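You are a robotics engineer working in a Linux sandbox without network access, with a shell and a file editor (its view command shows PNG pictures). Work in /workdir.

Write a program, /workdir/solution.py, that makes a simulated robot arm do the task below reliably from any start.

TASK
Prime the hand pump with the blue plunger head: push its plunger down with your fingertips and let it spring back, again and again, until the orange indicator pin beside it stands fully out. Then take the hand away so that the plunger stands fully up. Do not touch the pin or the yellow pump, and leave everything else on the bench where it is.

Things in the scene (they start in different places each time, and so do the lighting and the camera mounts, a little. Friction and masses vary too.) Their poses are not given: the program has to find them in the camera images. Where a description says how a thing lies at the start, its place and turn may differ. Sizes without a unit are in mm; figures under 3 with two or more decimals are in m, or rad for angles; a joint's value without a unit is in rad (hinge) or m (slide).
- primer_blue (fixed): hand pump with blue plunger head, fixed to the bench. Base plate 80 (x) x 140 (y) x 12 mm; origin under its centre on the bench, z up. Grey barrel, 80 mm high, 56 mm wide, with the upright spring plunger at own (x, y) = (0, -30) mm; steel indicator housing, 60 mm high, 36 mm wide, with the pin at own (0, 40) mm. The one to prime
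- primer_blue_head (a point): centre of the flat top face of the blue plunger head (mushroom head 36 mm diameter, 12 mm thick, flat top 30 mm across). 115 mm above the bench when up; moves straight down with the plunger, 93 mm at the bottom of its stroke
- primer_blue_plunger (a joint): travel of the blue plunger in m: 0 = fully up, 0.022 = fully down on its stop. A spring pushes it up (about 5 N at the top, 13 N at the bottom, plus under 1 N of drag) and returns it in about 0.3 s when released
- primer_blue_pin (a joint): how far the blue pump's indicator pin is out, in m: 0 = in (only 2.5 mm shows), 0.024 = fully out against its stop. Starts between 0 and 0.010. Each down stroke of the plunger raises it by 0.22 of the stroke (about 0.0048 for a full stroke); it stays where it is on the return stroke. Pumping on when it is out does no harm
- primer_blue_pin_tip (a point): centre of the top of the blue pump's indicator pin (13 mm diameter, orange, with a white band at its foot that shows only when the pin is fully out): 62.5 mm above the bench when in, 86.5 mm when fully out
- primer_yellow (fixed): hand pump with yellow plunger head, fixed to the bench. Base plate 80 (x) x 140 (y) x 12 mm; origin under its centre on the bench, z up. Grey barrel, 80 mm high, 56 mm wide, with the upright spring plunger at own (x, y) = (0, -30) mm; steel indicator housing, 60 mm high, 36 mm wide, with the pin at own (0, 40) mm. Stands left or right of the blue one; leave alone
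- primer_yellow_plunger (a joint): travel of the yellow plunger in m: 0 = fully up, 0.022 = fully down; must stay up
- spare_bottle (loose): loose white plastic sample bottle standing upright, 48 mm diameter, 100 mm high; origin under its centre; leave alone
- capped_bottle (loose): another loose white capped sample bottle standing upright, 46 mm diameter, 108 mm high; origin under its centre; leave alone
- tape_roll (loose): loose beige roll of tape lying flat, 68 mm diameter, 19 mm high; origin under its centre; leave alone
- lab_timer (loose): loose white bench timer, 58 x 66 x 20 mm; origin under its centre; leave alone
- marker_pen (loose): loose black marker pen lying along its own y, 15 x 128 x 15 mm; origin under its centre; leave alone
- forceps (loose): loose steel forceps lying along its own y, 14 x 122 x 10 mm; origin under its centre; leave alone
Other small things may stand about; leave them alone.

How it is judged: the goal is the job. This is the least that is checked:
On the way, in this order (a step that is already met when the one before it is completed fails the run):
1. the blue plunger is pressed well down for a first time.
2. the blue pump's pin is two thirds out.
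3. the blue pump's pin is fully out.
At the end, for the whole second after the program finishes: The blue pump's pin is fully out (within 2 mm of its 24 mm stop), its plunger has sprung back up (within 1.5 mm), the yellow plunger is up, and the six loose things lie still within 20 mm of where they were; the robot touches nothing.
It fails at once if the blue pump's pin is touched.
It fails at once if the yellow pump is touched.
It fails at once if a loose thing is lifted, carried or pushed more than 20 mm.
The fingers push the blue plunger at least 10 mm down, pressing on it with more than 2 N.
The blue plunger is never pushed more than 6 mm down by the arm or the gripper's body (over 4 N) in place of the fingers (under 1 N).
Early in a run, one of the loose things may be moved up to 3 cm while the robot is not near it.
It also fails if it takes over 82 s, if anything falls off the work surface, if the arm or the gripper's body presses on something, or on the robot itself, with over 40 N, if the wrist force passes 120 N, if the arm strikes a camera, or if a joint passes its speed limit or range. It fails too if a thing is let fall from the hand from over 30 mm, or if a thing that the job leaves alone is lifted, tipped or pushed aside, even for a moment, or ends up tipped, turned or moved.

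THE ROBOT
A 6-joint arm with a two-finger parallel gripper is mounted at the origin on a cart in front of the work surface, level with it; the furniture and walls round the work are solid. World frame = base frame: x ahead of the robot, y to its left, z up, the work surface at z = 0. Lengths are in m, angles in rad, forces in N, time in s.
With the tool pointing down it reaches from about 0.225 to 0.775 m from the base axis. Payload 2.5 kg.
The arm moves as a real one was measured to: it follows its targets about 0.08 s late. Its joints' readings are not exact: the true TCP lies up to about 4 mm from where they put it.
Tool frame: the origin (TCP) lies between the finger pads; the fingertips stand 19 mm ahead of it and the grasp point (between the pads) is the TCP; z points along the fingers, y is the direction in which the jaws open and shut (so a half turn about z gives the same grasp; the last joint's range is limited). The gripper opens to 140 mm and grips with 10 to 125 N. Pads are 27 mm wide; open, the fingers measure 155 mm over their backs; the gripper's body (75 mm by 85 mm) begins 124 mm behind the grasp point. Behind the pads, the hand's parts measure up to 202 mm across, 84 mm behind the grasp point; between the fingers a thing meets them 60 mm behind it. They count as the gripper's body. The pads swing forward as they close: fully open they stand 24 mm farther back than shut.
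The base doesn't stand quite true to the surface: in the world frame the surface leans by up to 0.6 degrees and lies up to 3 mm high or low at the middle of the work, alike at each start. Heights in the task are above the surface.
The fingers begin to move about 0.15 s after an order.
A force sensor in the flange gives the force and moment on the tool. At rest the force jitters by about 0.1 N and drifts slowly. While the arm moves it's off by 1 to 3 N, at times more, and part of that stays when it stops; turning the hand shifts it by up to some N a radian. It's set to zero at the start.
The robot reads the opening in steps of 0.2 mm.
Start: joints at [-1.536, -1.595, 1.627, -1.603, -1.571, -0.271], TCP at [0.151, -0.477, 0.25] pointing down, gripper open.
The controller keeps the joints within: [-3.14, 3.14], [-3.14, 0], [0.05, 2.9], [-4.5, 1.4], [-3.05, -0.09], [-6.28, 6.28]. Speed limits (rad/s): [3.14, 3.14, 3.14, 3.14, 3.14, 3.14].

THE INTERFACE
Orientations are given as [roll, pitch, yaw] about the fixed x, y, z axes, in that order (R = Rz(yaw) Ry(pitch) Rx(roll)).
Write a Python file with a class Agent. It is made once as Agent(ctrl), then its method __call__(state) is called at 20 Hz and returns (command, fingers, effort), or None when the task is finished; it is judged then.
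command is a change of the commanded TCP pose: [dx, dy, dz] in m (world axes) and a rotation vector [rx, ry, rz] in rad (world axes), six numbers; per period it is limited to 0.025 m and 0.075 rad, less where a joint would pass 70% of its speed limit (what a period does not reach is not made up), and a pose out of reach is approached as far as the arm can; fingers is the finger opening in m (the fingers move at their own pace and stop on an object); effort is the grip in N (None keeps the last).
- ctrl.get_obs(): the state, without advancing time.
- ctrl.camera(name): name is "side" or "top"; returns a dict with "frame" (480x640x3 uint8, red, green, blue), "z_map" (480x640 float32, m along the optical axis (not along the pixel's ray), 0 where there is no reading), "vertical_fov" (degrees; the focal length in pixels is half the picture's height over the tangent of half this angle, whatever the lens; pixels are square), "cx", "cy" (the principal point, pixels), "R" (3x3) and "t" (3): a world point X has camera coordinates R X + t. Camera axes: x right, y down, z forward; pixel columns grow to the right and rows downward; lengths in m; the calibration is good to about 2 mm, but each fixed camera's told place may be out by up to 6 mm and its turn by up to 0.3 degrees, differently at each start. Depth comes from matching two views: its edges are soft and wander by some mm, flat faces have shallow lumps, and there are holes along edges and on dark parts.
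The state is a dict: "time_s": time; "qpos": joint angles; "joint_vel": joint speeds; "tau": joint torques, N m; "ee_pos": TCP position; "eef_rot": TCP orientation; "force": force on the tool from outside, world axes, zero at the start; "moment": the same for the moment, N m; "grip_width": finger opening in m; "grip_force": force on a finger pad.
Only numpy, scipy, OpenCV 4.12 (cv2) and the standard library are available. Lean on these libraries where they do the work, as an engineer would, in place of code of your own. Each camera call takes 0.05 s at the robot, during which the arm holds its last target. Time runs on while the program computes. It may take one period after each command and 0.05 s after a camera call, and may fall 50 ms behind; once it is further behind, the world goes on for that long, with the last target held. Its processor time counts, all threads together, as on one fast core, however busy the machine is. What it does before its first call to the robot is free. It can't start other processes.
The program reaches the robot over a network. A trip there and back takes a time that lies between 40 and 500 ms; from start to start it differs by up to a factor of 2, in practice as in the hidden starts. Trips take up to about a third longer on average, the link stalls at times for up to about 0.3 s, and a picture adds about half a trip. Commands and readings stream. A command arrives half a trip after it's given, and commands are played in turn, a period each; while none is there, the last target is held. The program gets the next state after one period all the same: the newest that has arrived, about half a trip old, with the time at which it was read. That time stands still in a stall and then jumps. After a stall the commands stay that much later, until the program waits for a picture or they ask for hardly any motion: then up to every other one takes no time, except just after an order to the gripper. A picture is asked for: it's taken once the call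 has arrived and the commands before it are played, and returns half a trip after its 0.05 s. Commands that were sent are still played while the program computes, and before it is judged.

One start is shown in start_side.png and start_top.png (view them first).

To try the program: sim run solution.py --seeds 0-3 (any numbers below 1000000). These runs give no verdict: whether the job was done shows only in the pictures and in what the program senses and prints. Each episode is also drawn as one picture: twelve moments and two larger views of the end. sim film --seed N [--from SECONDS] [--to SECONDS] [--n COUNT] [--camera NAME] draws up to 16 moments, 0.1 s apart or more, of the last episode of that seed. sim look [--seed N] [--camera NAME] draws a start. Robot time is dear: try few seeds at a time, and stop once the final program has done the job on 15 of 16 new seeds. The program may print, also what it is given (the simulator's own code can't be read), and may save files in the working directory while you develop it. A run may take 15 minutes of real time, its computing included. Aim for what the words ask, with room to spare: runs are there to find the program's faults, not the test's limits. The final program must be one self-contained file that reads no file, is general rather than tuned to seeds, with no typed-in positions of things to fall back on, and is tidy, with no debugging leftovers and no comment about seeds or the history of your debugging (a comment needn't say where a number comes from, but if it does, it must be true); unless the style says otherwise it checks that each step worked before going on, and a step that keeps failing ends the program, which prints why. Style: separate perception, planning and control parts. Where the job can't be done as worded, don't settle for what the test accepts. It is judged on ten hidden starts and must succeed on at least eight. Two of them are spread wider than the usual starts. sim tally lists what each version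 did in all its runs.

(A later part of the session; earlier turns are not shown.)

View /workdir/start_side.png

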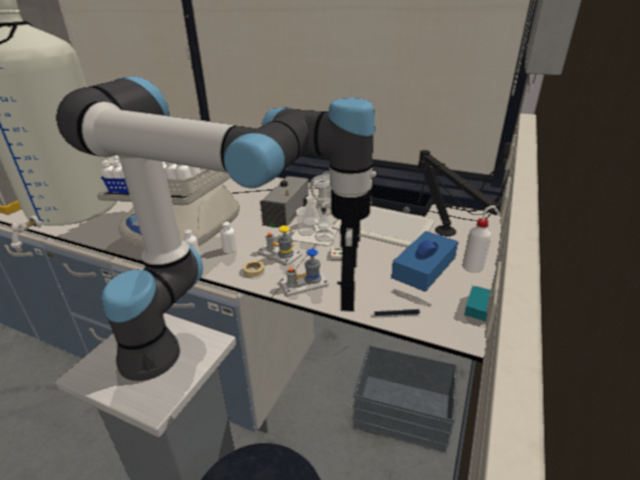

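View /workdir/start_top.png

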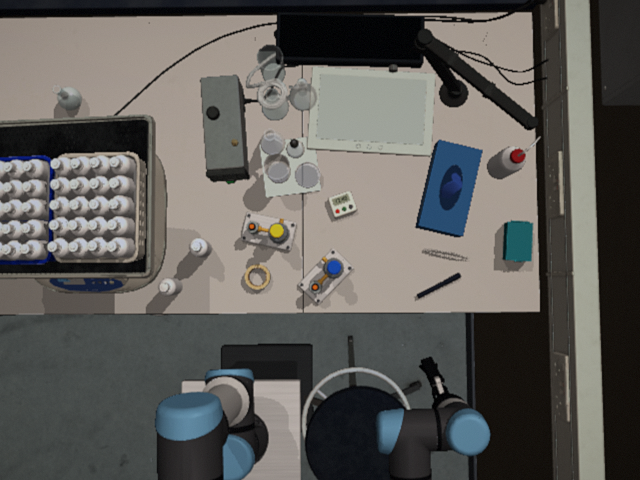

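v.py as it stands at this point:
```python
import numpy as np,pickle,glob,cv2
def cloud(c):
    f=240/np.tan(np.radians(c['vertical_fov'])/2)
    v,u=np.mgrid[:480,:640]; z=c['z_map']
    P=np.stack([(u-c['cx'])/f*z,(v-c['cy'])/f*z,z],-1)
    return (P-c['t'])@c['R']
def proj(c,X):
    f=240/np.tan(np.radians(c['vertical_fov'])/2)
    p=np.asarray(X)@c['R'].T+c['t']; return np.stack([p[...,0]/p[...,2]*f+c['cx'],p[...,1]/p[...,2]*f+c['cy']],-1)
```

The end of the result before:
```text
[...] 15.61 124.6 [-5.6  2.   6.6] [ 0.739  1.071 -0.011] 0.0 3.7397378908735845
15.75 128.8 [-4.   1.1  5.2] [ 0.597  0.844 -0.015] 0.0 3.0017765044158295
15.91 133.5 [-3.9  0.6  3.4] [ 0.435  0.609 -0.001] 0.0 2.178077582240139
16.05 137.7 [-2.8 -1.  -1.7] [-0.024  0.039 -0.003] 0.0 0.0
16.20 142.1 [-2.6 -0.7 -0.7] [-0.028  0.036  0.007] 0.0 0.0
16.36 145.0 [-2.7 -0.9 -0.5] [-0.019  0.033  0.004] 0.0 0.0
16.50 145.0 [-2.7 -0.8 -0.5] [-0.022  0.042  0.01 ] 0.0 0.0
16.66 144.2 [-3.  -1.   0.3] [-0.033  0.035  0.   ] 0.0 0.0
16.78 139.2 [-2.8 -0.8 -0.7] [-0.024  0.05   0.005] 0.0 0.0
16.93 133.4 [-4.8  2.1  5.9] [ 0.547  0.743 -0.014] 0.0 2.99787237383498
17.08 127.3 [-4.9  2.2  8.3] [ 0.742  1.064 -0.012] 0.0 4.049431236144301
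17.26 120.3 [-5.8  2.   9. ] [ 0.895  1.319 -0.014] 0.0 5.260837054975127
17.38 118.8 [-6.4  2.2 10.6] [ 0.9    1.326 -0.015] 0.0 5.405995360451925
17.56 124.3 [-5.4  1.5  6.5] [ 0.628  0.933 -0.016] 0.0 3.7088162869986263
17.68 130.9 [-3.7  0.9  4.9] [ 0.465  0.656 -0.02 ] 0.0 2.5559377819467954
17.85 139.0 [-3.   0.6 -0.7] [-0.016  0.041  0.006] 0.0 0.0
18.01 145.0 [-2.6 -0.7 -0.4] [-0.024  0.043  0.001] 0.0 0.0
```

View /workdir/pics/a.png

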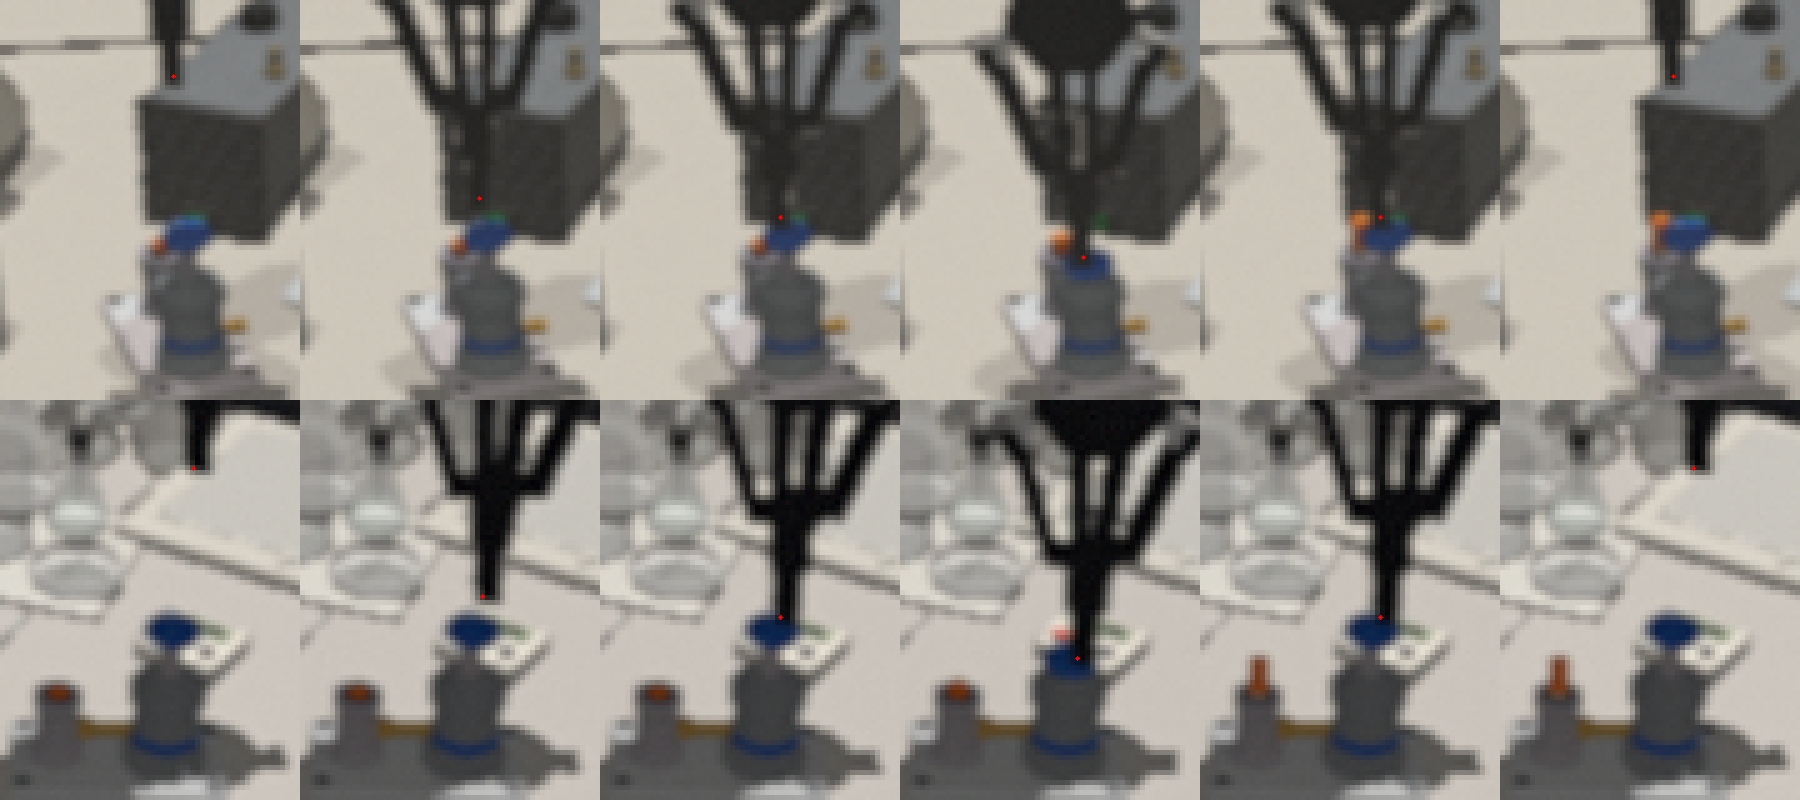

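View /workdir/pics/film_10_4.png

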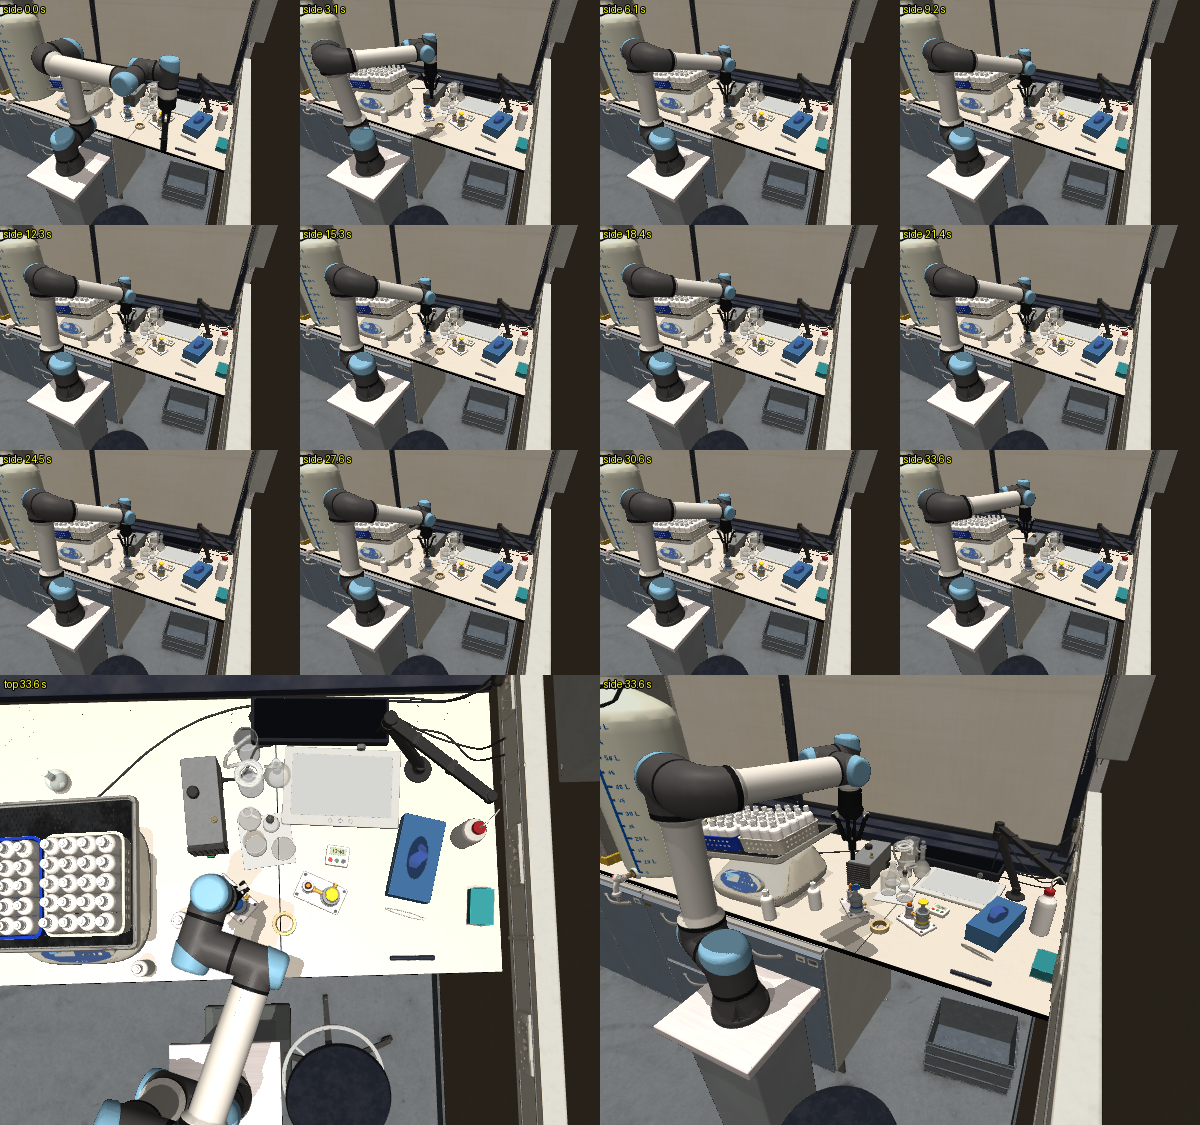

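```bash
cd /workdir; cat > solution.py <<'E'
"""Prime the blue hand pump with the tips of the shut fingers.

The top camera finds the pump, the side camera centres the fingers on the plunger head and
reads the indicator pin, and touch gives the head's height and the length of every stroke.
Lengths are in m, angles in rad, forces in N, times in s.
"""
from dataclasses import dataclass

import cv2
import numpy as np
from scipy import ndimage, signal, spatial

UP = np.array([0.0, 0.0, 1.0])

# The pump
HEAD_HEIGHT = 0.115
HEAD_DIAMETER = 0.036
HEAD_FLAT_RADIUS = 0.015
PIN_DISTANCE = 0.070
PIN_RADIUS = 0.0065
PIN_IN_HEIGHT = 0.0625
PIN_TRAVEL = 0.024
PIN_PER_STROKE = 0.22

# The robot
PERIOD = 0.05
TIP_AHEAD = 0.019


class StepFailed(Exception):
    """A step did not have the effect it should have had."""


# ------------------------------------------------------------------------------- perception

BLUE_HSV = ((98, 110, 35), (128, 255, 255))
ORANGE_HSV = ((2, 110, 45), (18, 255, 255))
CELL = 0.0005


class View:
    """One camera picture with its geometry."""

    def __init__(self, shot):
        self.rgb, self.depth = shot["frame"], shot["z_map"]
        self.R, self.t = np.asarray(shot["R"]), np.asarray(shot["t"])
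        self.focal = self.rgb.shape[0] / 2 / np.tan(np.radians(shot["vertical_fov"]) / 2)
        self.principal = np.array([shot["cx"], shot["cy"]])
        self.origin = -self.t @ self.R

    def project(self, points):
        local = points @ self.R.T + self.t
        return local[..., :2] / local[..., 2:] * self.focal + self.principal

    def rays(self, pixels):
        """World directions through pixels, scaled to unit depth."""
        slopes = (pixels - self.principal) / self.focal
        return slopes @ self.R[:2] + self.R[2]

    def point_at_height(self, pixel, height):
        ray = self.rays(pixel)
        return self.origin + ray * (height - self.origin[2]) / ray[2]

    def cloud(self):
        """World point of every pixel, NaN where there is no depth."""
        rows, cols = np.indices(self.depth.shape)
        depth = np.where(self.depth > 0, self.depth, np.nan)
        return self.origin + self.rays(np.dstack([cols, rows])) * depth[..., None]

    def sample(self, image, points):
        """Values of an image at a grid of world points."""
        return cv2.remap(image, self.project(points).astype(np.float32), None, cv2.INTER_LINEAR)

    def axes_at(self, point):
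        """Level unit vectors at a point: away from the camera, and to the camera's right."""
        away = (point - self.origin) * [1, 1, 0]
        away /= np.linalg.norm(away)
        return away, np.cross(away, UP)

    def slope_at(self, point):
        """How much higher a thing looks for each metre that it lies behind this point."""
        sight = self.origin - point
        return sight[2] / np.hypot(*sight[:2])


class Elevation:
    """A picture redrawn to scale on the upright plane through a point, facing the camera.

    Columns run to the right (`across`) and rows upward (`above`), measured from the point.
    """

    def __init__(self, view, point, half_width, low, high):
        self.across = np.arange(-half_width, half_width, CELL)
        self.above = np.arange(low, high, CELL)
        right = view.axes_at(point)[1]
        grid = point + self.across[None, :, None] * right + self.above[:, None, None] * UP
        self.rgb = view.sample(view.rgb, grid)
        self.grey = cv2.cvtColor(self.rgb, cv2.COLOR_RGB2GRAY)

    def top_of_part(self, hsv_range, tint_weights, widths):
        """(across, above) of the middle of a coloured part's upper edge, or None."""
        labels, count = ndimage.label(colour_mask(self.rgb, hsv_range))
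        if count == 0:
            return None
        core = labels == 1 + np.argmax(np.bincount(labels.ravel())[1:])
        tint = self.rgb @ np.array(tint_weights, float)
        # The outline of a blurred part lies where its tint has fallen to half.
        labels, _ = ndimage.label(tint > 0.5 * np.percentile(tint[core], 90))
        rows, cols = np.nonzero(labels == labels[ndimage.maximum_position(tint, core)])
        if not widths[0] < np.ptp(cols) * CELL < widths[1] or rows.max() == len(self.above) - 1:
            return None
        return self.across[cols].mean(), self.above[rows.max()]


@dataclass
class Scene:
    head: np.ndarray       # centre of the blue head's top face
    pin: np.ndarray        # centre of the pin's tip as it stands when fully in
    obstacles: np.ndarray  # (x, y) of everything clearly taller than the head


def colour_mask(rgb, hsv_range):
    return cv2.inRange(cv2.cvtColor(rgb, cv2.COLOR_RGB2HSV), *hsv_range)


def find_scene(top):
    """Find the blue pump from above: a blue disc of the right size and height beside a pin."""
    cloud = top.cloud()
    z = cloud[..., 2]
    heights = np.nan_to_num(z - np.median(z[np.abs(z) < 0.03])).astype(np.float32)
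    for head in find_blue_heads(top, heights):
        pin = find_pin(top, heights, head)
        if pin is not None:
            tall = cv2.medianBlur(heights, 5) > HEAD_HEIGHT + 0.02
            return Scene(head, pin, cloud[tall & np.isfinite(z)][::4, :2])
    raise StepFailed("no blue plunger head with a pin beside it in the top picture")


def find_blue_heads(top, heights):
    """Centres of the blue discs that could be the head, the best match first."""
    mask = cv2.morphologyEx(colour_mask(top.rgb, BLUE_HSV), cv2.MORPH_OPEN, np.ones((3, 3), np.uint8))
    count, labels, stats, centres = cv2.connectedComponentsWithStats(mask)
    matches = []
    for i in range(1, count):
        head = top.point_at_height(centres[i], HEAD_HEIGHT)
        diameter = HEAD_DIAMETER * top.focal / (top.R[2] @ (head - top.origin))
        width, length, area = stats[i, 2:]
        misfit = np.abs(np.array([width, length, np.sqrt(4 * area / np.pi)]) / diameter - 1).max()
        if misfit < 0.3 and abs(np.percentile(heights[labels == i], 75) - HEAD_HEIGHT) < 0.03:
            matches.append((misfit, head))
    return [head for _, head in sorted(matches, key=lambda match: match[0])]


def find_pin(top, heights, head):
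    """The raised orange spot on the circle round the head where the pin must be, or None."""
    angles = np.radians(np.arange(0, 360, 0.5))
    outward = np.column_stack([np.cos(angles), np.sin(angles), np.zeros_like(angles)])
    centre = np.array([head[0], head[1], PIN_IN_HEIGHT])
    radii = PIN_DISTANCE + np.linspace(-0.6, 0.6, 5) * PIN_RADIUS
    ring = centre + radii[:, None, None] * outward
    rgb = top.sample(top.rgb, ring)
    raised = top.sample(cv2.dilate(heights, np.ones((5, 5), np.uint8)), ring) > PIN_IN_HEIGHT / 2
    tint = (rgb @ np.array([1.0, -1.0, 0.0]) * raised).mean(axis=0)
    best = np.argmax(ndimage.gaussian_filter1d(tint, 8, mode="wrap"))
    if tint[best] < 15:
        return None
    return centre + PIN_DISTANCE * outward[best]


def sight_head(side, head):
    """Shift from `head` to where the side camera sees the head's top face, or None."""
    edge = Elevation(side, head, 0.045, -0.035, 0.035).top_of_part(
        BLUE_HSV, (-0.5, -0.5, 1), (0.7 * HEAD_DIAMETER, 1.3 * HEAD_DIAMETER))
    if edge is None:
        return None
    far_rim = HEAD_FLAT_RADIUS * side.slope_at(head)
    return edge[0] * side.axes_at(head)[1] + (edge[1] - far_rim) * UP


def sight_fingers(side, tips):
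    """Sideways shift from `tips` to where the side camera sees the dark, shut fingers."""
    patch = finger_patch(side, tips)
    peaks, shape = signal.find_peaks(
        -patch.grey.mean(axis=0), prominence=30, width=(0.008 / CELL, 0.028 / CELL))
    if len(peaks) == 0:
        raise StepFailed("the fingers do not stand out in the side picture")
    best = np.argmax(shape["prominences"])
    middle = (shape["left_ips"][best] + shape["right_ips"][best]) / 2
    return (patch.across[0] + middle * CELL) * side.axes_at(tips)[1]


def finger_patch(side, tips):
    """The part of the side picture that the fingers cross just above their tips."""
    return Elevation(side, tips, 0.032, 0.012, 0.032)


def read_pin(side, scene):
    """How far the pin is out, or None if hidden. The raised head serves as the datum."""
    shift = sight_head(side, scene.head)
    if shift is None:
        return None
    edge = Elevation(side, scene.pin + shift, 0.014, -0.004, PIN_TRAVEL + 0.015).top_of_part(
        ORANGE_HSV, (1, -1, 0), (PIN_RADIUS, 3.5 * PIN_RADIUS))
    return None if edge is None else edge[1] - PIN_RADIUS * side.slope_at(scene.pin)


def contact_height(trace):
    """Height at which the fingertips first met something in a trace of (height, touching)."""
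    first = next(i for i, (_, touching) in enumerate(trace) if touching)
    free, loaded = trace[max(first - 1, 0)][0], trace[first][0]
    # Across a gap in the readings, erring high keeps the strokes off the plunger's stop.
    return max((free + loaded) / 2, free - 0.001)


def pressed_travel(trace):
    """How far the fingertips moved while they pressed on something."""
    heights = [height for height, touching in trace if touching]
    return np.ptp(heights) if heights else 0.0


# --------------------------------------------------------------------------------- planning

CLEAR_GAP = 0.115     # fingertips above the head for travelling and looking
SIGHTING_GAP = 0.045  # ... while the side camera measures them
SEARCH_GAP = 0.012    # the head is felt for within this of its nominal height
RELEASE_GAP = 0.006   # fingertips above the head between strokes
STROKE = 0.020        # 2 mm short of the plunger's hard stop
HAND_ROOM = 0.10      # radius kept free of tall things round a sighting spot


def plan_turn(side, head, yaw):
    """Least turn that lays the pads' width along the side camera's line of sight.

    The fingertips are then narrow only in the direction which that camera measures well.
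    """
    away = side.axes_at(head)[0]
    return (np.arctan2(away[1], away[0]) - yaw + np.pi / 2) % np.pi - np.pi / 2


def plan_sighting_spots(side, scene):
    """Free places near the head to show the fingers against a light background, best first."""
    away, right = side.axes_at(scene.head)
    above = scene.head + SIGHTING_GAP * UP
    spots = np.array([above - back * away + aside * right
                      for back in (0, 0.05, 0.10) for aside in (0, 0.04, -0.04, 0.08, -0.08)])
    nearby = scene.obstacles[np.linalg.norm(scene.obstacles - above[:2], axis=1) < 3 * HAND_ROOM]
    room, _ = spatial.KDTree(nearby).query(spots[:, :2])

    def merit(spot):
        darkest = finger_patch(side, spot).grey.mean(axis=0).min()
        return min(darkest, 130) - 300 * np.linalg.norm(spot - above)

    return sorted(spots[room > HAND_ROOM], key=merit, reverse=True)


def plan_steps(shift, turn, speed, turn_speed=1.0, ramp_periods=4):
    """Commands for a straight move at a steady speed, eased in and out."""
    periods = int(max(np.linalg.norm(shift) / speed, abs(turn) / turn_speed) / PERIOD) + 1
    shares = np.convolve(np.ones(periods), np.ones(ramp_periods))
    return np.outer(shares / shares.sum(), [*shift, 0, 0, turn])


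# ---------------------------------------------------------------------------------- control

TRAVEL_SPEED = 0.20
APPROACH_SPEED = 0.10
STROKE_SPEED = 0.035
FEEL_SPEED = 0.006
GRIP_EFFORT = 60.0
TOUCH_FORCE = 1.0      # on a pad
SPRING_FORCE = 6.0     # least wrist force that counts as a compressed spring
FORCE_LIMIT = 30.0
RETURN_TIME = 0.3
PIN_TOLERANCE = 0.003  # allowed for the side camera's reading of the pin
HEAD_TOLERANCE = 0.003
TRIES = 3
DEADLINE = 72.0


class Arm:
    """Moves the fingertips. Motions are generators that yield one command per period."""

    def __init__(self, state):
        self.state = state
        self.target = self.tips
        self.tare()

    @property
    def tips(self):
        return np.asarray(self.state["ee_pos"]) - TIP_AHEAD * UP

    @property
    def force(self):
        return np.asarray(self.state["force"]) - self.force_zero

    @property
    def touching(self):
        return self.state["grip_force"] - self.pad_zero > TOUCH_FORCE

    def update(self, state):
        self.state = state
        self.trace.append((self.tips[2], self.touching))

    def tare(self):
        """Zero the force readings and start a new trace; the hand must be free and at rest."""
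        self.force_zero = np.array(self.state["force"])
        self.pad_zero = self.state["grip_force"]
        self.trace = []

    def wait(self, duration):
        for _ in range(round(duration / PERIOD)):
            yield np.zeros(6)

    def send(self, goal, speed, turn=0.0, until_touch=False, guarded=True):
        """Stream a straight move without waiting for the arm to follow."""
        for step in plan_steps(goal - self.target, turn, speed):
            if guarded:
                self.check_force()
            if until_touch and self.touching:
                return
            self.target = self.target + step[:3]
            yield step

    def settle(self, guarded=True):
        """Hold until the readings show the arm at its target."""
        for hold in self.wait(3.0):
            yield hold
            if guarded:
                self.check_force()
            if np.linalg.norm(self.tips - self.target) < 0.0007:
                return
        raise StepFailed("the arm did not reach its target")

    def move(self, goal, speed, turn=0.0, guarded=True):
        yield from self.send(goal, speed, turn, guarded=guarded)
        yield from self.settle(guarded)

    def at_height(self, height):
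        return np.array([self.target[0], self.target[1], height])

    def lift(self, height, speed=APPROACH_SPEED):
        """Go straight up, whatever the force."""
        yield from self.move(self.at_height(max(height, self.target[2])), speed, guarded=False)

    def check_force(self):
        if np.linalg.norm(self.force) > FORCE_LIMIT:
            raise StepFailed(f"unexpected force of {np.linalg.norm(self.force):.0f} N on the hand")


class Agent:
    """Runs the steps of the job in order and checks each."""

    def __init__(self, ctrl):
        self.ctrl = ctrl
        self.arm = Arm(ctrl.get_obs())
        self.scene = None
        self.head_shift = None  # the side camera's sighting of the untouched head
        self.head_top = None    # height of the head as the fingertips felt it
        self.strokes = []       # measured length of each stroke
        self.job = self.run()

    def __call__(self, state):
        self.arm.update(state)
        command = next(self.job, None)
        return None if command is None else (command, 0.0, GRIP_EFFORT)

    def look(self, camera):
        return View(self.ctrl.camera(camera))

    def run(self):
        try:
            yield from self.attempt(self.find_pump)
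            yield from self.attempt(self.go_over_pump)
            yield from self.centre_fingers()
            while PIN_PER_STROKE * sum(self.strokes) < PIN_TRAVEL:
                yield from self.attempt(self.stroke)
            yield from self.attempt(self.finish)
        except StepFailed as failure:
            print(f"Stopped: {failure}")

    def attempt(self, step, *args):
        """Run a step; if it fails, lift the hand clear and try again, a few times at most."""
        for _ in range(TRIES):
            if self.arm.state["time_s"] > DEADLINE:
                yield from self.lift_clear()
                raise StepFailed(f"no time left for {step.__name__}")
            try:
                return (yield from step(*args))
            except StepFailed as failure:
                reason = str(failure)
                print(f"{step.__name__} failed: {reason}")
                yield from self.lift_clear()
        raise StepFailed(f"{step.__name__} failed {TRIES} times: {reason}")

    def lift_clear(self):
        yield from self.arm.lift(HEAD_HEIGHT + CLEAR_GAP)

    def find_pump(self):
        yield from self.arm.wait(PERIOD)
        self.scene = find_scene(self.look("top"))
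        print(f"Blue head at {self.scene.head[:2].round(3)}, its pin at {self.scene.pin[:2].round(3)}")

    def go_over_pump(self):
        turn = plan_turn(self.look("side"), self.scene.head, self.arm.state["eef_rot"][2])
        yield from self.arm.move(self.scene.head + CLEAR_GAP * UP, TRAVEL_SPEED, turn)
        yield from self.arm.wait(0.3)
        if self.arm.state["grip_width"] > 0.002:
            raise StepFailed("the fingers are not shut")
        self.arm.tare()

    def centre_fingers(self):
        """Sight head and fingers with the same camera, so that its errors and the arm's cancel."""
        side = self.look("side")
        self.head_shift = sight_head(side, self.scene.head)
        correction = np.zeros(3)
        if self.head_shift is None:
            print("The head is hidden from the side camera: aiming by the top camera alone")
        else:
            spots = iter(plan_sighting_spots(side, self.scene))
            finger_shift = yield from self.attempt(self.show_fingers, spots)
            correction[:2] = (self.head_shift - finger_shift)[:2]
            print(f"Aim corrected by {1000 * np.linalg.norm(correction):.1f} mm")
        yield from self.attempt(self.arm.move, self.scene.head + correction + SIGHTING_GAP * UP,
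                                APPROACH_SPEED)

    def show_fingers(self, spots):
        spot = next(spots, None)
        if spot is None:
            raise StepFailed("no free place to show the fingers to the side camera")
        yield from self.arm.move(spot, APPROACH_SPEED)
        return sight_fingers(self.look("side"), spot)

    def feel_head(self):
        """Creep down until the pads meet the head, and note at what height they did."""
        arm = self.arm
        yield from arm.move(arm.at_height(HEAD_HEIGHT + SEARCH_GAP), APPROACH_SPEED)
        if arm.touching:
            raise StepFailed("the fingers touch something above the head")
        arm.tare()
        yield from arm.send(arm.at_height(HEAD_HEIGHT - SEARCH_GAP), FEEL_SPEED, until_touch=True)
        if not arm.touching:
            yield from arm.settle()
        if not arm.touching:
            raise StepFailed("the fingertips did not meet the head")
        self.head_top = contact_height(arm.trace)

    def stroke(self):
        """Press the plunger down, let go and give it time to spring back."""
        arm = self.arm
        if self.head_top is None:
            yield from self.feel_head()
        else:
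            yield from arm.move(arm.at_height(self.head_top + RELEASE_GAP), APPROACH_SPEED)
            arm.tare()
        yield from arm.move(arm.at_height(self.head_top - STROKE), STROKE_SPEED)
        travel, load = pressed_travel(arm.trace), arm.force[2]
        yield from arm.lift(self.head_top + RELEASE_GAP, 1.5 * STROKE_SPEED)
        yield from arm.wait(RETURN_TIME)
        if travel < STROKE / 3 or load < SPRING_FORCE:
            raise StepFailed(f"the plunger was pressed only {1000 * travel:.0f} mm, with {load:.0f} N")
        if arm.touching:
            raise StepFailed("the fingers did not come free of the head")
        self.strokes.append(travel)
        print(f"Stroke {len(self.strokes)}: at least {1000 * travel:.1f} mm, {load:.1f} N")

    def finish(self):
        """Make a stroke to spare, take the hand away, and see the pin out and the plunger up."""
        yield from self.stroke()
        yield from self.lift_clear()
        side = self.look("side")
        if self.head_shift is not None:
            shift = sight_head(side, self.scene.head)
            if shift is None or shift[2] < self.head_shift[2] - HEAD_TOLERANCE:
                raise StepFailed("the plunger is not seen back at its full height")
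        pin = read_pin(side, self.scene)
        if pin is None:
            print("Done by the measured strokes; the pin is hidden from the side camera")
        elif pin < PIN_TRAVEL - PIN_TOLERANCE:
            raise StepFailed(f"the pin is seen only {1000 * pin:.1f} mm out")
        else:
            print(f"Done: the pin is seen {1000 * pin:.1f} mm out and the plunger is up")
E
cat > off.py <<'E'
from solution import *
import pickle,glob,time
np.set_printoptions(precision=4,suppress=True,linewidth=150)
mm=lambda x: None if x is None else np.round(x*1e3,1)
for f in sorted(glob.glob('data/g_*')):
    d=pickle.load(open(f,'rb'))
    for i in range(2):
        t=time.process_time(); sc=find_scene(View(d['top'][i])); t=time.process_time()-t; s=View(d['side'][i])
        print(f,'%.3f'%t,sc.head,sc.pin,mm(sight_head(s,sc.head)),mm(read_pin(s,sc)),plan_sighting_spots(s,sc)[0]-sc.head, np.linalg.norm(sc.obstacles-sc.head[:2],axis=1).min().round(3))
for f in sorted(glob.glob('data/p_*')):
    log,pics=pickle.load(open(f,'rb')); sc=find_scene(View(pics['top'][0]))
    for k,(c,st) in pics.items():
        if k[0]=='t': continue
        s=View(c)
        try: fi=sight_fingers(s,st['ee_pos']-.019*UP)
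        except StepFailed: fi=None
        print(k,mm(sight_head(s,sc.head)),mm(read_pin(s,sc)),mm(fi))
P=View(d['top'][0]).cloud()
for h in (.14,.17,.2,.25):
    q=P[(P[...,2]>h)&(P[...,0]>.38)&(P[...,0]<.68)&(P[...,1]>0)]; print(h,np.percentile(q[:,1],.2))
E
python3 off.py; sim look --seed 20 --camera top
```

```text
data/g_1990808.pkl 0.082 [ 0.5279 -0.058   0.115 ] [0.5358 0.0115 0.0625] [-3.3  5.2  5.1] 9.0 [-0.0629 -0.0875  0.045 ] 0.247
data/g_1990808.pkl 0.047 [ 0.5279 -0.058   0.115 ] [0.5358 0.0115 0.0625] [-3.3  5.2  5.1] 9.0 [-0.0629 -0.0875  0.045 ] 0.24
data/g_2046623.pkl 0.059 [ 0.4745 -0.0251  0.115 ] [0.5121 0.0339 0.0625] [-3.2  4.6 -8.2] 11.6 [0.    0.    0.045] 0.214
data/g_2046623.pkl 0.045 [ 0.4745 -0.025   0.115 ] [0.5121 0.034  0.0625] [-3.1  4.5 -8.2] 11.6 [0.    0.    0.045] 0.215
data/g_2074728.pkl 0.060 [ 0.5364 -0.0529  0.115 ] [ 0.5837 -0.0013  0.0625] [ 2.2 -3.6  0.7] 4.6 [-0.1271  0.0153  0.045 ] 0.243
data/g_2074728.pkl 0.050 [ 0.5364 -0.0529  0.115 ] [ 0.5837 -0.0013  0.0625] [ 2.2 -3.6  0.7] 4.6 [-0.1271  0.0153  0.045 ] 0.243
data/g_2085095.pkl 0.065 [ 0.5324 -0.3782  0.115 ] [ 0.5434 -0.309   0.0625] None None [ 0.0122 -0.0381  0.045 ] 0.305
data/g_2085095.pkl 0.053 [ 0.5324 -0.3782  0.115 ] [ 0.5434 -0.309   0.0625] None None [ 0.0122 -0.0381  0.045 ] 0.308
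data/g_2099162.pkl 0.053 [ 0.5472 -0.3062  0.115 ] [ 0.496  -0.2585  0.0625] None None [-0.0608  0.02    0.045 ] 0.345
data/g_2099162.pkl 0.053 [ 0.5472 -0.3062  0.115 ] [ 0.496  -0.2585  0.0625] None None [-0.0608  0.02    0.045 ] 0.357
data/g_2113065.pkl 0.049 [ 0.5209 -0.3361  0.115 ] [ 0.4913 -0.2727  0.0625] None None [-0.0268  0.0754  0.045 ] 0.306
data/g_2113065.pkl 0.043 [ 0.5209 -0.3361  0.115 ] [ 0.4913 -0.2727  0.0625] None None [-0.0268  0.0754  0.045 ] 0.303
data/g_2321298.pkl 0.055 [ 0.4984 -0.2486  0.115 ] [ 0.5008 -0.1787  0.0625] [-2.8  5.9 -0.3] 3.3 [0.    0.    0.045] 0.323
data/g_2321298.pkl 0.046 [ 0.4984 -0.2485  0.115 ] [ 0.5009 -0.1786  0.0625] [-2.8  5.9 -0.8] 3.8 [0.    0.    0.045] 0.325
data/g_2392670.pkl 0.064 [ 0.5176 -0.3489  0.115 ] [ 0.5091 -0.2795  0.0625] None None [ 0.0262 -0.0756  0.045 ] 0.298
data/g_2392670.pkl 0.045 [ 0.5176 -0.3489  0.115 ] [ 0.5091 -0.2795  0.0625] None None [ 0.0262 -0.0756  0.045 ] 0.296
s0 [ 2.2 -3.6  0.7] 4.6 None
s1 [ 2.1 -3.5  2.2] 3.6 [-0.   0.1 -0. ]
s2 [ 2.2 -3.5 -0.8] 6.6 None
s3 [ 2.4 -3.9 -1.8] 7.6 None
s4 [  2.4  -3.9 -26.8] None [-0.3  0.5 -0. ]
k0 [ 2.4 -3.9 -1.8] 18.6 None
k1 [ 2.4 -3.8 -1.8] 21.1 None
k2 [ 2.3 -3.7 -1.8] 24.6 None
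k3 [ 2.3 -3.7 -1.8] 28.1 None
k4 [ 2.3 -3.7 -1.8] 28.1 None
k5 [ 2.3 -3.7 -1.8] 28.1 None
s5 [ 2.1 -3.4  2.2] 24.1 [-0.   0.1 -0. ]
s0 None None None
s1 [-1.4  3.9 -0.3] 4.4 [ 0.3 -0.9  0. ]
s2 [-1.4  3.9  0.2] 3.9 [ 0.8 -2.4  0. ]
s3 [-1.4  4.  -0.3] 3.9 [ 0.8 -2.2  0. ]
s4 [ -2.1   5.8 -22.3] 29.4 [ 1.  -2.7  0. ]
k0 [-1.4  4.  -0.3] 10.9 [ 0.8 -2.2  0. ]
k1 [-1.4  4.  -0.3] 14.4 [ 0.8 -2.2  0. ]
k2 [-1.4  4.1 -0.3] 18.4 [ 0.8 -2.2  0. ]
k3 [-1.5  4.1 -0.3] 22.4 [ 0.8 -2.2  0. ]
k4 [-1.4  4.1 -0.3] 24.9 [ 0.8 -2.2  0. ]
k5 [-1.5  4.1 -0.3] 24.9 [ 0.8 -2.2  0. ]
s5 [-1.4  3.9 -0.3] 24.9 [ 0.3 -0.9  0. ]
0.14 0.1831045580457816
0.17 0.18304339557269883
0.2 0.1829907645132758
0.25 0.19766542374761148
picture: /workdir/pics/look_1.png
```

```bash
cd /workdir; cat > hook.py <<'E'


import pickle as _p
_A=Agent
class Agent(_A):
    def __init__(s,c):
        s._log=[]; s._pics=[]; super().__init__(c)
    def look(s,n):
        c=s.ctrl.camera(n); s._pics.append((n,c,s.arm.target.copy())); return View(c)
    def stroke(s):
        yield from super().stroke()
        if len(s.strokes)==1: s.look('side')
    def __call__(s,st):
        s._log.append(st); r=super().__call__(st)
        if r is None:
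            n='data/r_%d.pkl'%int(abs(s._pics[0][1]['t'][0])*1e7); print(n,s.head_top)
            _p.dump((s._log,s._pics,s.head_top),open(n,'wb'))
        return r
E
cat solution.py hook.py > dbg.py; sim run dbg.py --seeds 2-5
```

```text
seed 2: ran (33.42 s)
  peaks (forces smoothed over 0.04 s; joint_speed as a share of its limit): {'wrist_N': 13.07, 'joint_speed': 0.29}
  printed:
    Blue head at [ 0.528 -0.058], its pin at [0.536 0.012]
    Aim corrected by 3.4 mm
    Stroke 1: at least 19.2 mm, 11.3 N
    Stroke 2: at least 18.1 mm, 11.4 N
    Stroke 3: at least 19.1 mm, 11.7 N
    Stroke 4: at least 18.3 mm, 11.5 N
    Stroke 5: at least 18.9 mm, 12.1 N
    Stroke 6: at least 19.2 mm, 12.0 N
    Stroke 7: at least 17.9 mm, 12.5 N
    Done: the pin is seen 27.0 mm out and the plunger is up
    data/r_1990808.pkl 0.11673492661409185
seed 3: ran (29.42 s)
  peaks (forces smoothed over 0.04 s; joint_speed as a share of its limit): {'wrist_N': 12.45, 'joint_speed': 0.37}
  printed:
    Blue head at [ 0.521 -0.336], its pin at [ 0.491 -0.273]
    Aim corrected by 5.7 mm
    stroke failed: the arm did not reach its target
    stroke failed: the arm did not reach its target
    stroke failed: the arm did not reach its target
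    Stopped: stroke failed 3 times: the arm did not reach its target
    data/r_2113065.pkl 0.11761469073320727
seed 4: ran (33.02 s)
  peaks (forces smoothed over 0.04 s; joint_speed as a share of its limit): {'wrist_N': 12.85, 'joint_speed': 0.29}
  printed:
    Blue head at [ 0.536 -0.053], its pin at [ 0.584 -0.001]
    Aim corrected by 4.2 mm
    Stroke 1: at least 19.3 mm, 11.7 N
    Stroke 2: at least 18.8 mm, 11.4 N
    Stroke 3: at least 18.4 mm, 12.4 N
    Stroke 4: at least 18.3 mm, 11.8 N
    Stroke 5: at least 19.1 mm, 12.0 N
    Stroke 6: at least 18.3 mm, 12.1 N
    Stroke 7: at least 19.1 mm, 12.1 N
    Done: the pin is seen 24.1 mm out and the plunger is up
    data/r_2074728.pkl 0.11668546058473295
seed 5: ran (29.71 s)
  peaks (forces smoothed over 0.04 s; joint_speed as a share of its limit): {'wrist_N': 12.29, 'joint_speed': 0.37}
  printed:
    Blue head at [ 0.532 -0.378], its pin at [ 0.543 -0.309]
    Aim corrected by 1.5 mm
    stroke failed: the arm did not reach its target
    stroke failed: the arm did not reach its target
    stroke failed: the arm did not reach its target
    Stopped: stroke failed 3 times: the arm did not reach its target
    data/r_2085095.pkl 0.11819921058071295
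seed 2 drawn, picture: /workdir/pics/film_14_2.png
seed 3 drawn, picture: /workdir/pics/film_14_3.png
seed 4 drawn, picture: /workdir/pics/film_14_4.png
seed 5 drawn, picture: /workdir/pics/film_14_5.png
4 run
```

```bash
cd /workdir; python3 - <<'E'
from v import *
np.set_printoptions(precision=2,suppress=True,linewidth=150)
for f in ('data/r_2113065.pkl','data/r_2085095.pkl','data/r_1990808.pkl'):
    log,pics,top=pickle.load(open(f,'rb')); print(f,top)
    i=next(i for i,s in enumerate(log) if s['grip_force']>1); p0=log[i-5]['ee_pos'].copy(); p0[2]=top+.019
    for s in log[i-6:i+60:4]: print('%.2f'%s['time_s'],(s['ee_pos']-p0)*1e3,s['force'],round(s['grip_force'],2))
E
```

```text
data/r_2113065.pkl 0.11761469073320727
7.80 [-0.01 -0.01  1.7 ] [-0.08 -3.08 -0.54] 0.0
8.01 [-0.   -0.    0.45] [ 0.04 -2.73 -0.51] 0.0
8.19 [ 0.03 -0.05 -0.34] [-1.52 -1.95  4.17] 2.36
8.42 [ 0.03 -0.05 -1.69] [-1.84 -1.55  4.62] 2.61
8.59 [ 0.02 -0.06 -5.42] [-2.02 -0.41  5.91] 3.35
8.81 [  0.    -0.08 -12.41] [-3.34 -0.21  8.74] 4.57
9.02 [ -0.02  -0.09 -18.3 ] [-3.43  0.34 10.18] 5.54
9.22 [ -0.02  -0.1  -19.21] [-4.49  0.9  10.64] 5.64
9.39 [ -0.02  -0.1  -19.2 ] [-4.32  0.81 10.56] 5.63
9.61 [ -0.01  -0.1  -19.2 ] [-4.53  0.73 10.8 ] 5.63
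9.81 [ -0.02  -0.09 -19.2 ] [-4.47  0.62 10.68] 5.63
10.02 [ -0.02  -0.09 -19.2 ] [-4.15  1.08 10.68] 5.63
10.22 [ -0.02  -0.1  -19.2 ] [-4.33  0.75 10.83] 5.63
10.42 [ -0.01  -0.1  -19.2 ] [-4.52  0.64 11.01] 5.63
10.62 [ -0.01  -0.1  -19.2 ] [-4.73  0.59 10.76] 5.63
10.82 [ -0.02  -0.1  -19.2 ] [-4.1   0.77 10.89] 5.63
11.01 [ -0.02  -0.1  -19.2 ] [-4.18  1.07 10.76] 5.63
data/r_2085095.pkl 0.11819921058071295
7.98 [-0.    0.01  1.21] [ 3.98 -2.39 -0.15] 0.0
8.10 [0.01 0.01 0.53] [ 4.27 -2.05  0.08] 0.0
8.38 [ 0.03 -0.04 -0.59] [ 2.79 -0.67  4.6 ] 2.29
8.58 [ 0.03 -0.04 -1.66] [ 3.13 -0.41  5.4 ] 2.54
8.78 [ 0.03 -0.06 -5.48] [ 2.5  -0.27  7.11] 3.3
8.98 [  0.01  -0.07 -12.12] [ 1.09 -0.17  9.33] 4.46
9.17 [ -0.01  -0.08 -17.59] [ 0.8   1.16 11.88] 5.37
9.28 [ -0.01  -0.08 -19.04] [ 0.77  0.82 11.75] 5.56
9.57 [ -0.01  -0.09 -19.11] [ 0.66  1.2  12.14] 5.55
9.78 [ -0.01  -0.09 -19.11] [ 0.28  1.06 12.05] 5.55
9.97 [ -0.01  -0.09 -19.11] [ 0.6   1.24 11.95] 5.55
10.18 [ -0.01  -0.09 -19.11] [ 0.93  1.08 12.12] 5.55
10.38 [ -0.01  -0.09 -19.11] [ 0.68  1.11 12.22] 5.55
10.54 [ -0.01  -0.09 -19.1 ] [ 0.63  1.19 12.31] 5.55
10.78 [ -0.01  -0.09 -19.11] [ 0.97  0.88 12.18] 5.55
10.97 [ -0.01  -0.09 -19.1 ] [ 0.79  1.02 11.86] 5.55
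11.18 [ -0.01  -0.09 -19.11] [ 0.79  0.96 12.02] 5.55
data/r_1990808.pkl 0.11673492661409185
10.95 [-0.    0.    1.63] [-1.91 -1.93 -0.06] 0.0
11.15 [0.01 0.   0.43] [-1.95 -1.62 -0.33] 0.0
11.32 [ 0.04 -0.02 -0.37] [-4.18 -1.31  5.17] 2.39
11.52 [ 0.03 -0.03 -1.47] [-4.08 -1.29  5.22] 2.59
11.74 [ 0.04 -0.04 -4.53] [-5.08 -0.42  7.13] 3.21
11.95 [  0.02  -0.05 -11.08] [-5.81 -0.54  9.96] 4.37
12.15 [ -0.    -0.06 -17.28] [-6.71  0.35 10.57] 5.42
12.36 [ -0.    -0.07 -19.41] [-7.32 -0.04 11.33] 5.7
12.56 [ -0.05  -0.04 -19.13] [-7.09 -0.29 10.59] 5.41
12.75 [ -0.03  -0.03 -12.8 ] [-5.25 -0.25  7.48] 3.81
12.93 [-0.02 -0.01 -4.66] [-4.57 -1.34  4.53] 2.4
13.16 [ 0.09 -0.03  4.97] [-2.31 -1.64  0.15] 0.0
13.36 [ 0.02 -0.01  6.02] [-2.48 -1.63  0.01] 0.0
13.88 [ 0. -0.  6.] [-2.64 -1.53 -0.15] 0.0
14.07 [-0.   -0.01  6.  ] [-2.43 -1.65 -0.1 ] 0.0
14.27 [0. 0. 6.] [-2.66 -1.43 -0.08] 0.0
14.46 [ 0.06 -0.02  3.88] [-2.28 -1.1   0.11] 0.0
```

```bash
cd /workdir; python3 - <<'E'
s=open('solution.py').read()
s=s.replace('''        """Hold until the readings show the arm at its target."""''','''        """Hold until the arm rests at its target, less the little it yields under load."""''')
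s=s.replace('''            if np.linalg.norm(self.tips - self.target) < 0.0007:
''','''            at_rest = np.abs(self.state["joint_vel"]).max() < 0.01
            if at_rest and np.linalg.norm(self.tips - self.target) < 0.0025:
''')
open('solution.py','w').write(s)
E
cat > sheet.py <<'E'
from solution import *
import pickle,sys
tiles=[]
for f in sys.argv[1:]:
    log,pics,top=pickle.load(open(f,'rb')); sc=find_scene(View(pics[0][1])); r=[]
    print(f,[(None if (h:=sight_head(View(c),sc.head)) is None else round(float(h[2])*1e3,1), None if (p:=read_pin(View(c),sc)) is None else round(float(p)*1e3,1)) for n,c,t in (pics[2],pics[-1])])
    for n,c,t in (pics[2],pics[-2],pics[-1]):
        v=View(c); u,w=v.project(sc.head).astype(int)
        r.append(cv2.resize(c['frame'][w-22:w+28,u-32:u+18,::-1],None,fx=6,fy=6,interpolation=cv2.INTER_CUBIC))
    tiles.append(np.hstack(r))
if len(tiles)%2: tiles.append(tiles[0]*0)
cv2.imwrite('pics/a.png',np.vstack([np.hstack(tiles[i:i+2]) for i in range(0,len(tiles),2)]))
E
grep -n "at_rest" solution.py; cat solution.py hook.py > dbg.py; sim run dbg.py --seeds 5-8 | tee o.txt; python3 sheet.py data/r_1990808.pkl data/r_2074728.pkl $(grep -o 'data/r_[0-9]*.pkl' o.txt)
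```

View /workdir/pics/a.png

```text
330:            at_rest = np.abs(self.state["joint_vel"]).max() < 0.01
331:            if at_rest and np.linalg.norm(self.tips - self.target) < 0.0025:
seed 5: ran (30.8 s)
  peaks (forces smoothed over 0.04 s; joint_speed as a share of its limit): {'wrist_N': 12.64, 'joint_speed': 0.37}
  printed:
    Blue head at [ 0.532 -0.378], its pin at [ 0.543 -0.309]
    Aim corrected by 1.5 mm
    Stroke 1: at least 18.9 mm, 11.2 N
    Stroke 2: at least 18.5 mm, 11.2 N
    Stroke 3: at least 18.5 mm, 11.8 N
    Stroke 4: at least 18.8 mm, 11.9 N
    Stroke 5: at least 17.6 mm, 11.8 N
    Stroke 6: at least 18.9 mm, 12.3 N
    Stroke 7: at least 17.9 mm, 11.9 N
    Done: the pin is seen 26.0 mm out and the plunger is up
    data/r_2085095.pkl 0.11780246893803685
seed 6: ran (32.44 s)
  peaks (forces smoothed over 0.04 s; joint_speed as a share of its limit): {'wrist_N': 12.65, 'joint_speed': 0.38}
  printed:
    Blue head at [ 0.518 -0.349], its pin at [ 0.509 -0.28 ]
    Aim corrected by 3.3 mm
    Stroke 1: at least 19.1 mm, 11.8 N
    Stroke 2: at least 18.2 mm, 11.0 N
    Stroke 3: at least 18.3 mm, 11.5 N
    Stroke 4: at least 17.7 mm, 12.3 N
    Stroke 5: at least 18.4 mm, 11.8 N
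    Stroke 6: at least 17.6 mm, 11.8 N
    Stroke 7: at least 17.4 mm, 12.3 N
    Done: the pin is seen 26.4 mm out and the plunger is up
    data/r_2392670.pkl 0.11764631898872926
seed 7: ran (32.14 s)
  peaks (forces smoothed over 0.04 s; joint_speed as a share of its limit): {'wrist_N': 12.73, 'joint_speed': 0.35}
  printed:
    Blue head at [ 0.498 -0.249], its pin at [ 0.501 -0.179]
    Aim corrected by 1.2 mm
    Stroke 1: at least 19.2 mm, 11.8 N
    Stroke 2: at least 18.6 mm, 12.2 N
    Stroke 3: at least 17.8 mm, 12.0 N
    Stroke 4: at least 17.5 mm, 11.9 N
    Stroke 5: at least 19.1 mm, 12.2 N
    Stroke 6: at least 18.3 mm, 11.9 N
    Stroke 7: at least 17.8 mm, 11.0 N
    Done: the pin is seen 30.8 mm out and the plunger is up
    data/r_2321298.pkl 0.11733911690354346
seed 8: ran (33.75 s)
  peaks (forces smoothed over 0.04 s; joint_speed as a share of its limit): {'wrist_N': 12.9, 'joint_speed': 0.28}
  printed:
    Blue head at [0.519 0.086], its pin at [0.461 0.126]
    Aim corrected by 1.4 mm
    Stroke 1: at least 19.3 mm, 11.1 N
    Stroke 2: at least 18.4 mm, 10.8 N
    Stroke 3: at least 17.9 mm, 11.4 N
    Stroke 4: at least 18.4 mm, 11.5 N
    Stroke 5: at least 18.9 mm, 11.7 N
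    Stroke 6: at least 18.9 mm, 11.7 N
    Stroke 7: at least 18.4 mm, 12.0 N
    Done: the pin is seen 23.5 mm out and the plunger is up
    data/r_2116748.pkl 0.1164816810634543
seed 5 drawn, picture: /workdir/pics/film_18_5.png
seed 6 drawn, picture: /workdir/pics/film_18_6.png
seed 7 drawn, picture: /workdir/pics/film_18_7.png
seed 8 drawn, picture: /workdir/pics/film_18_8.png
4 run
data/r_1990808.pkl [(5.1, 9.0), (5.1, 27.0)]
data/r_2074728.pkl [(2.2, 3.6), (2.2, 24.1)]
data/r_2085095.pkl [(3.5, 10.5), (3.5, 26.0)]
data/r_2392670.pkl [(7.0, 10.9), (7.0, 26.4)]
data/r_2321298.pkl [(-7.3, 10.8), (-7.8, 30.8)]
data/r_2116748.pkl [(-0.4, 4.5), (-0.4, 23.5)]
```

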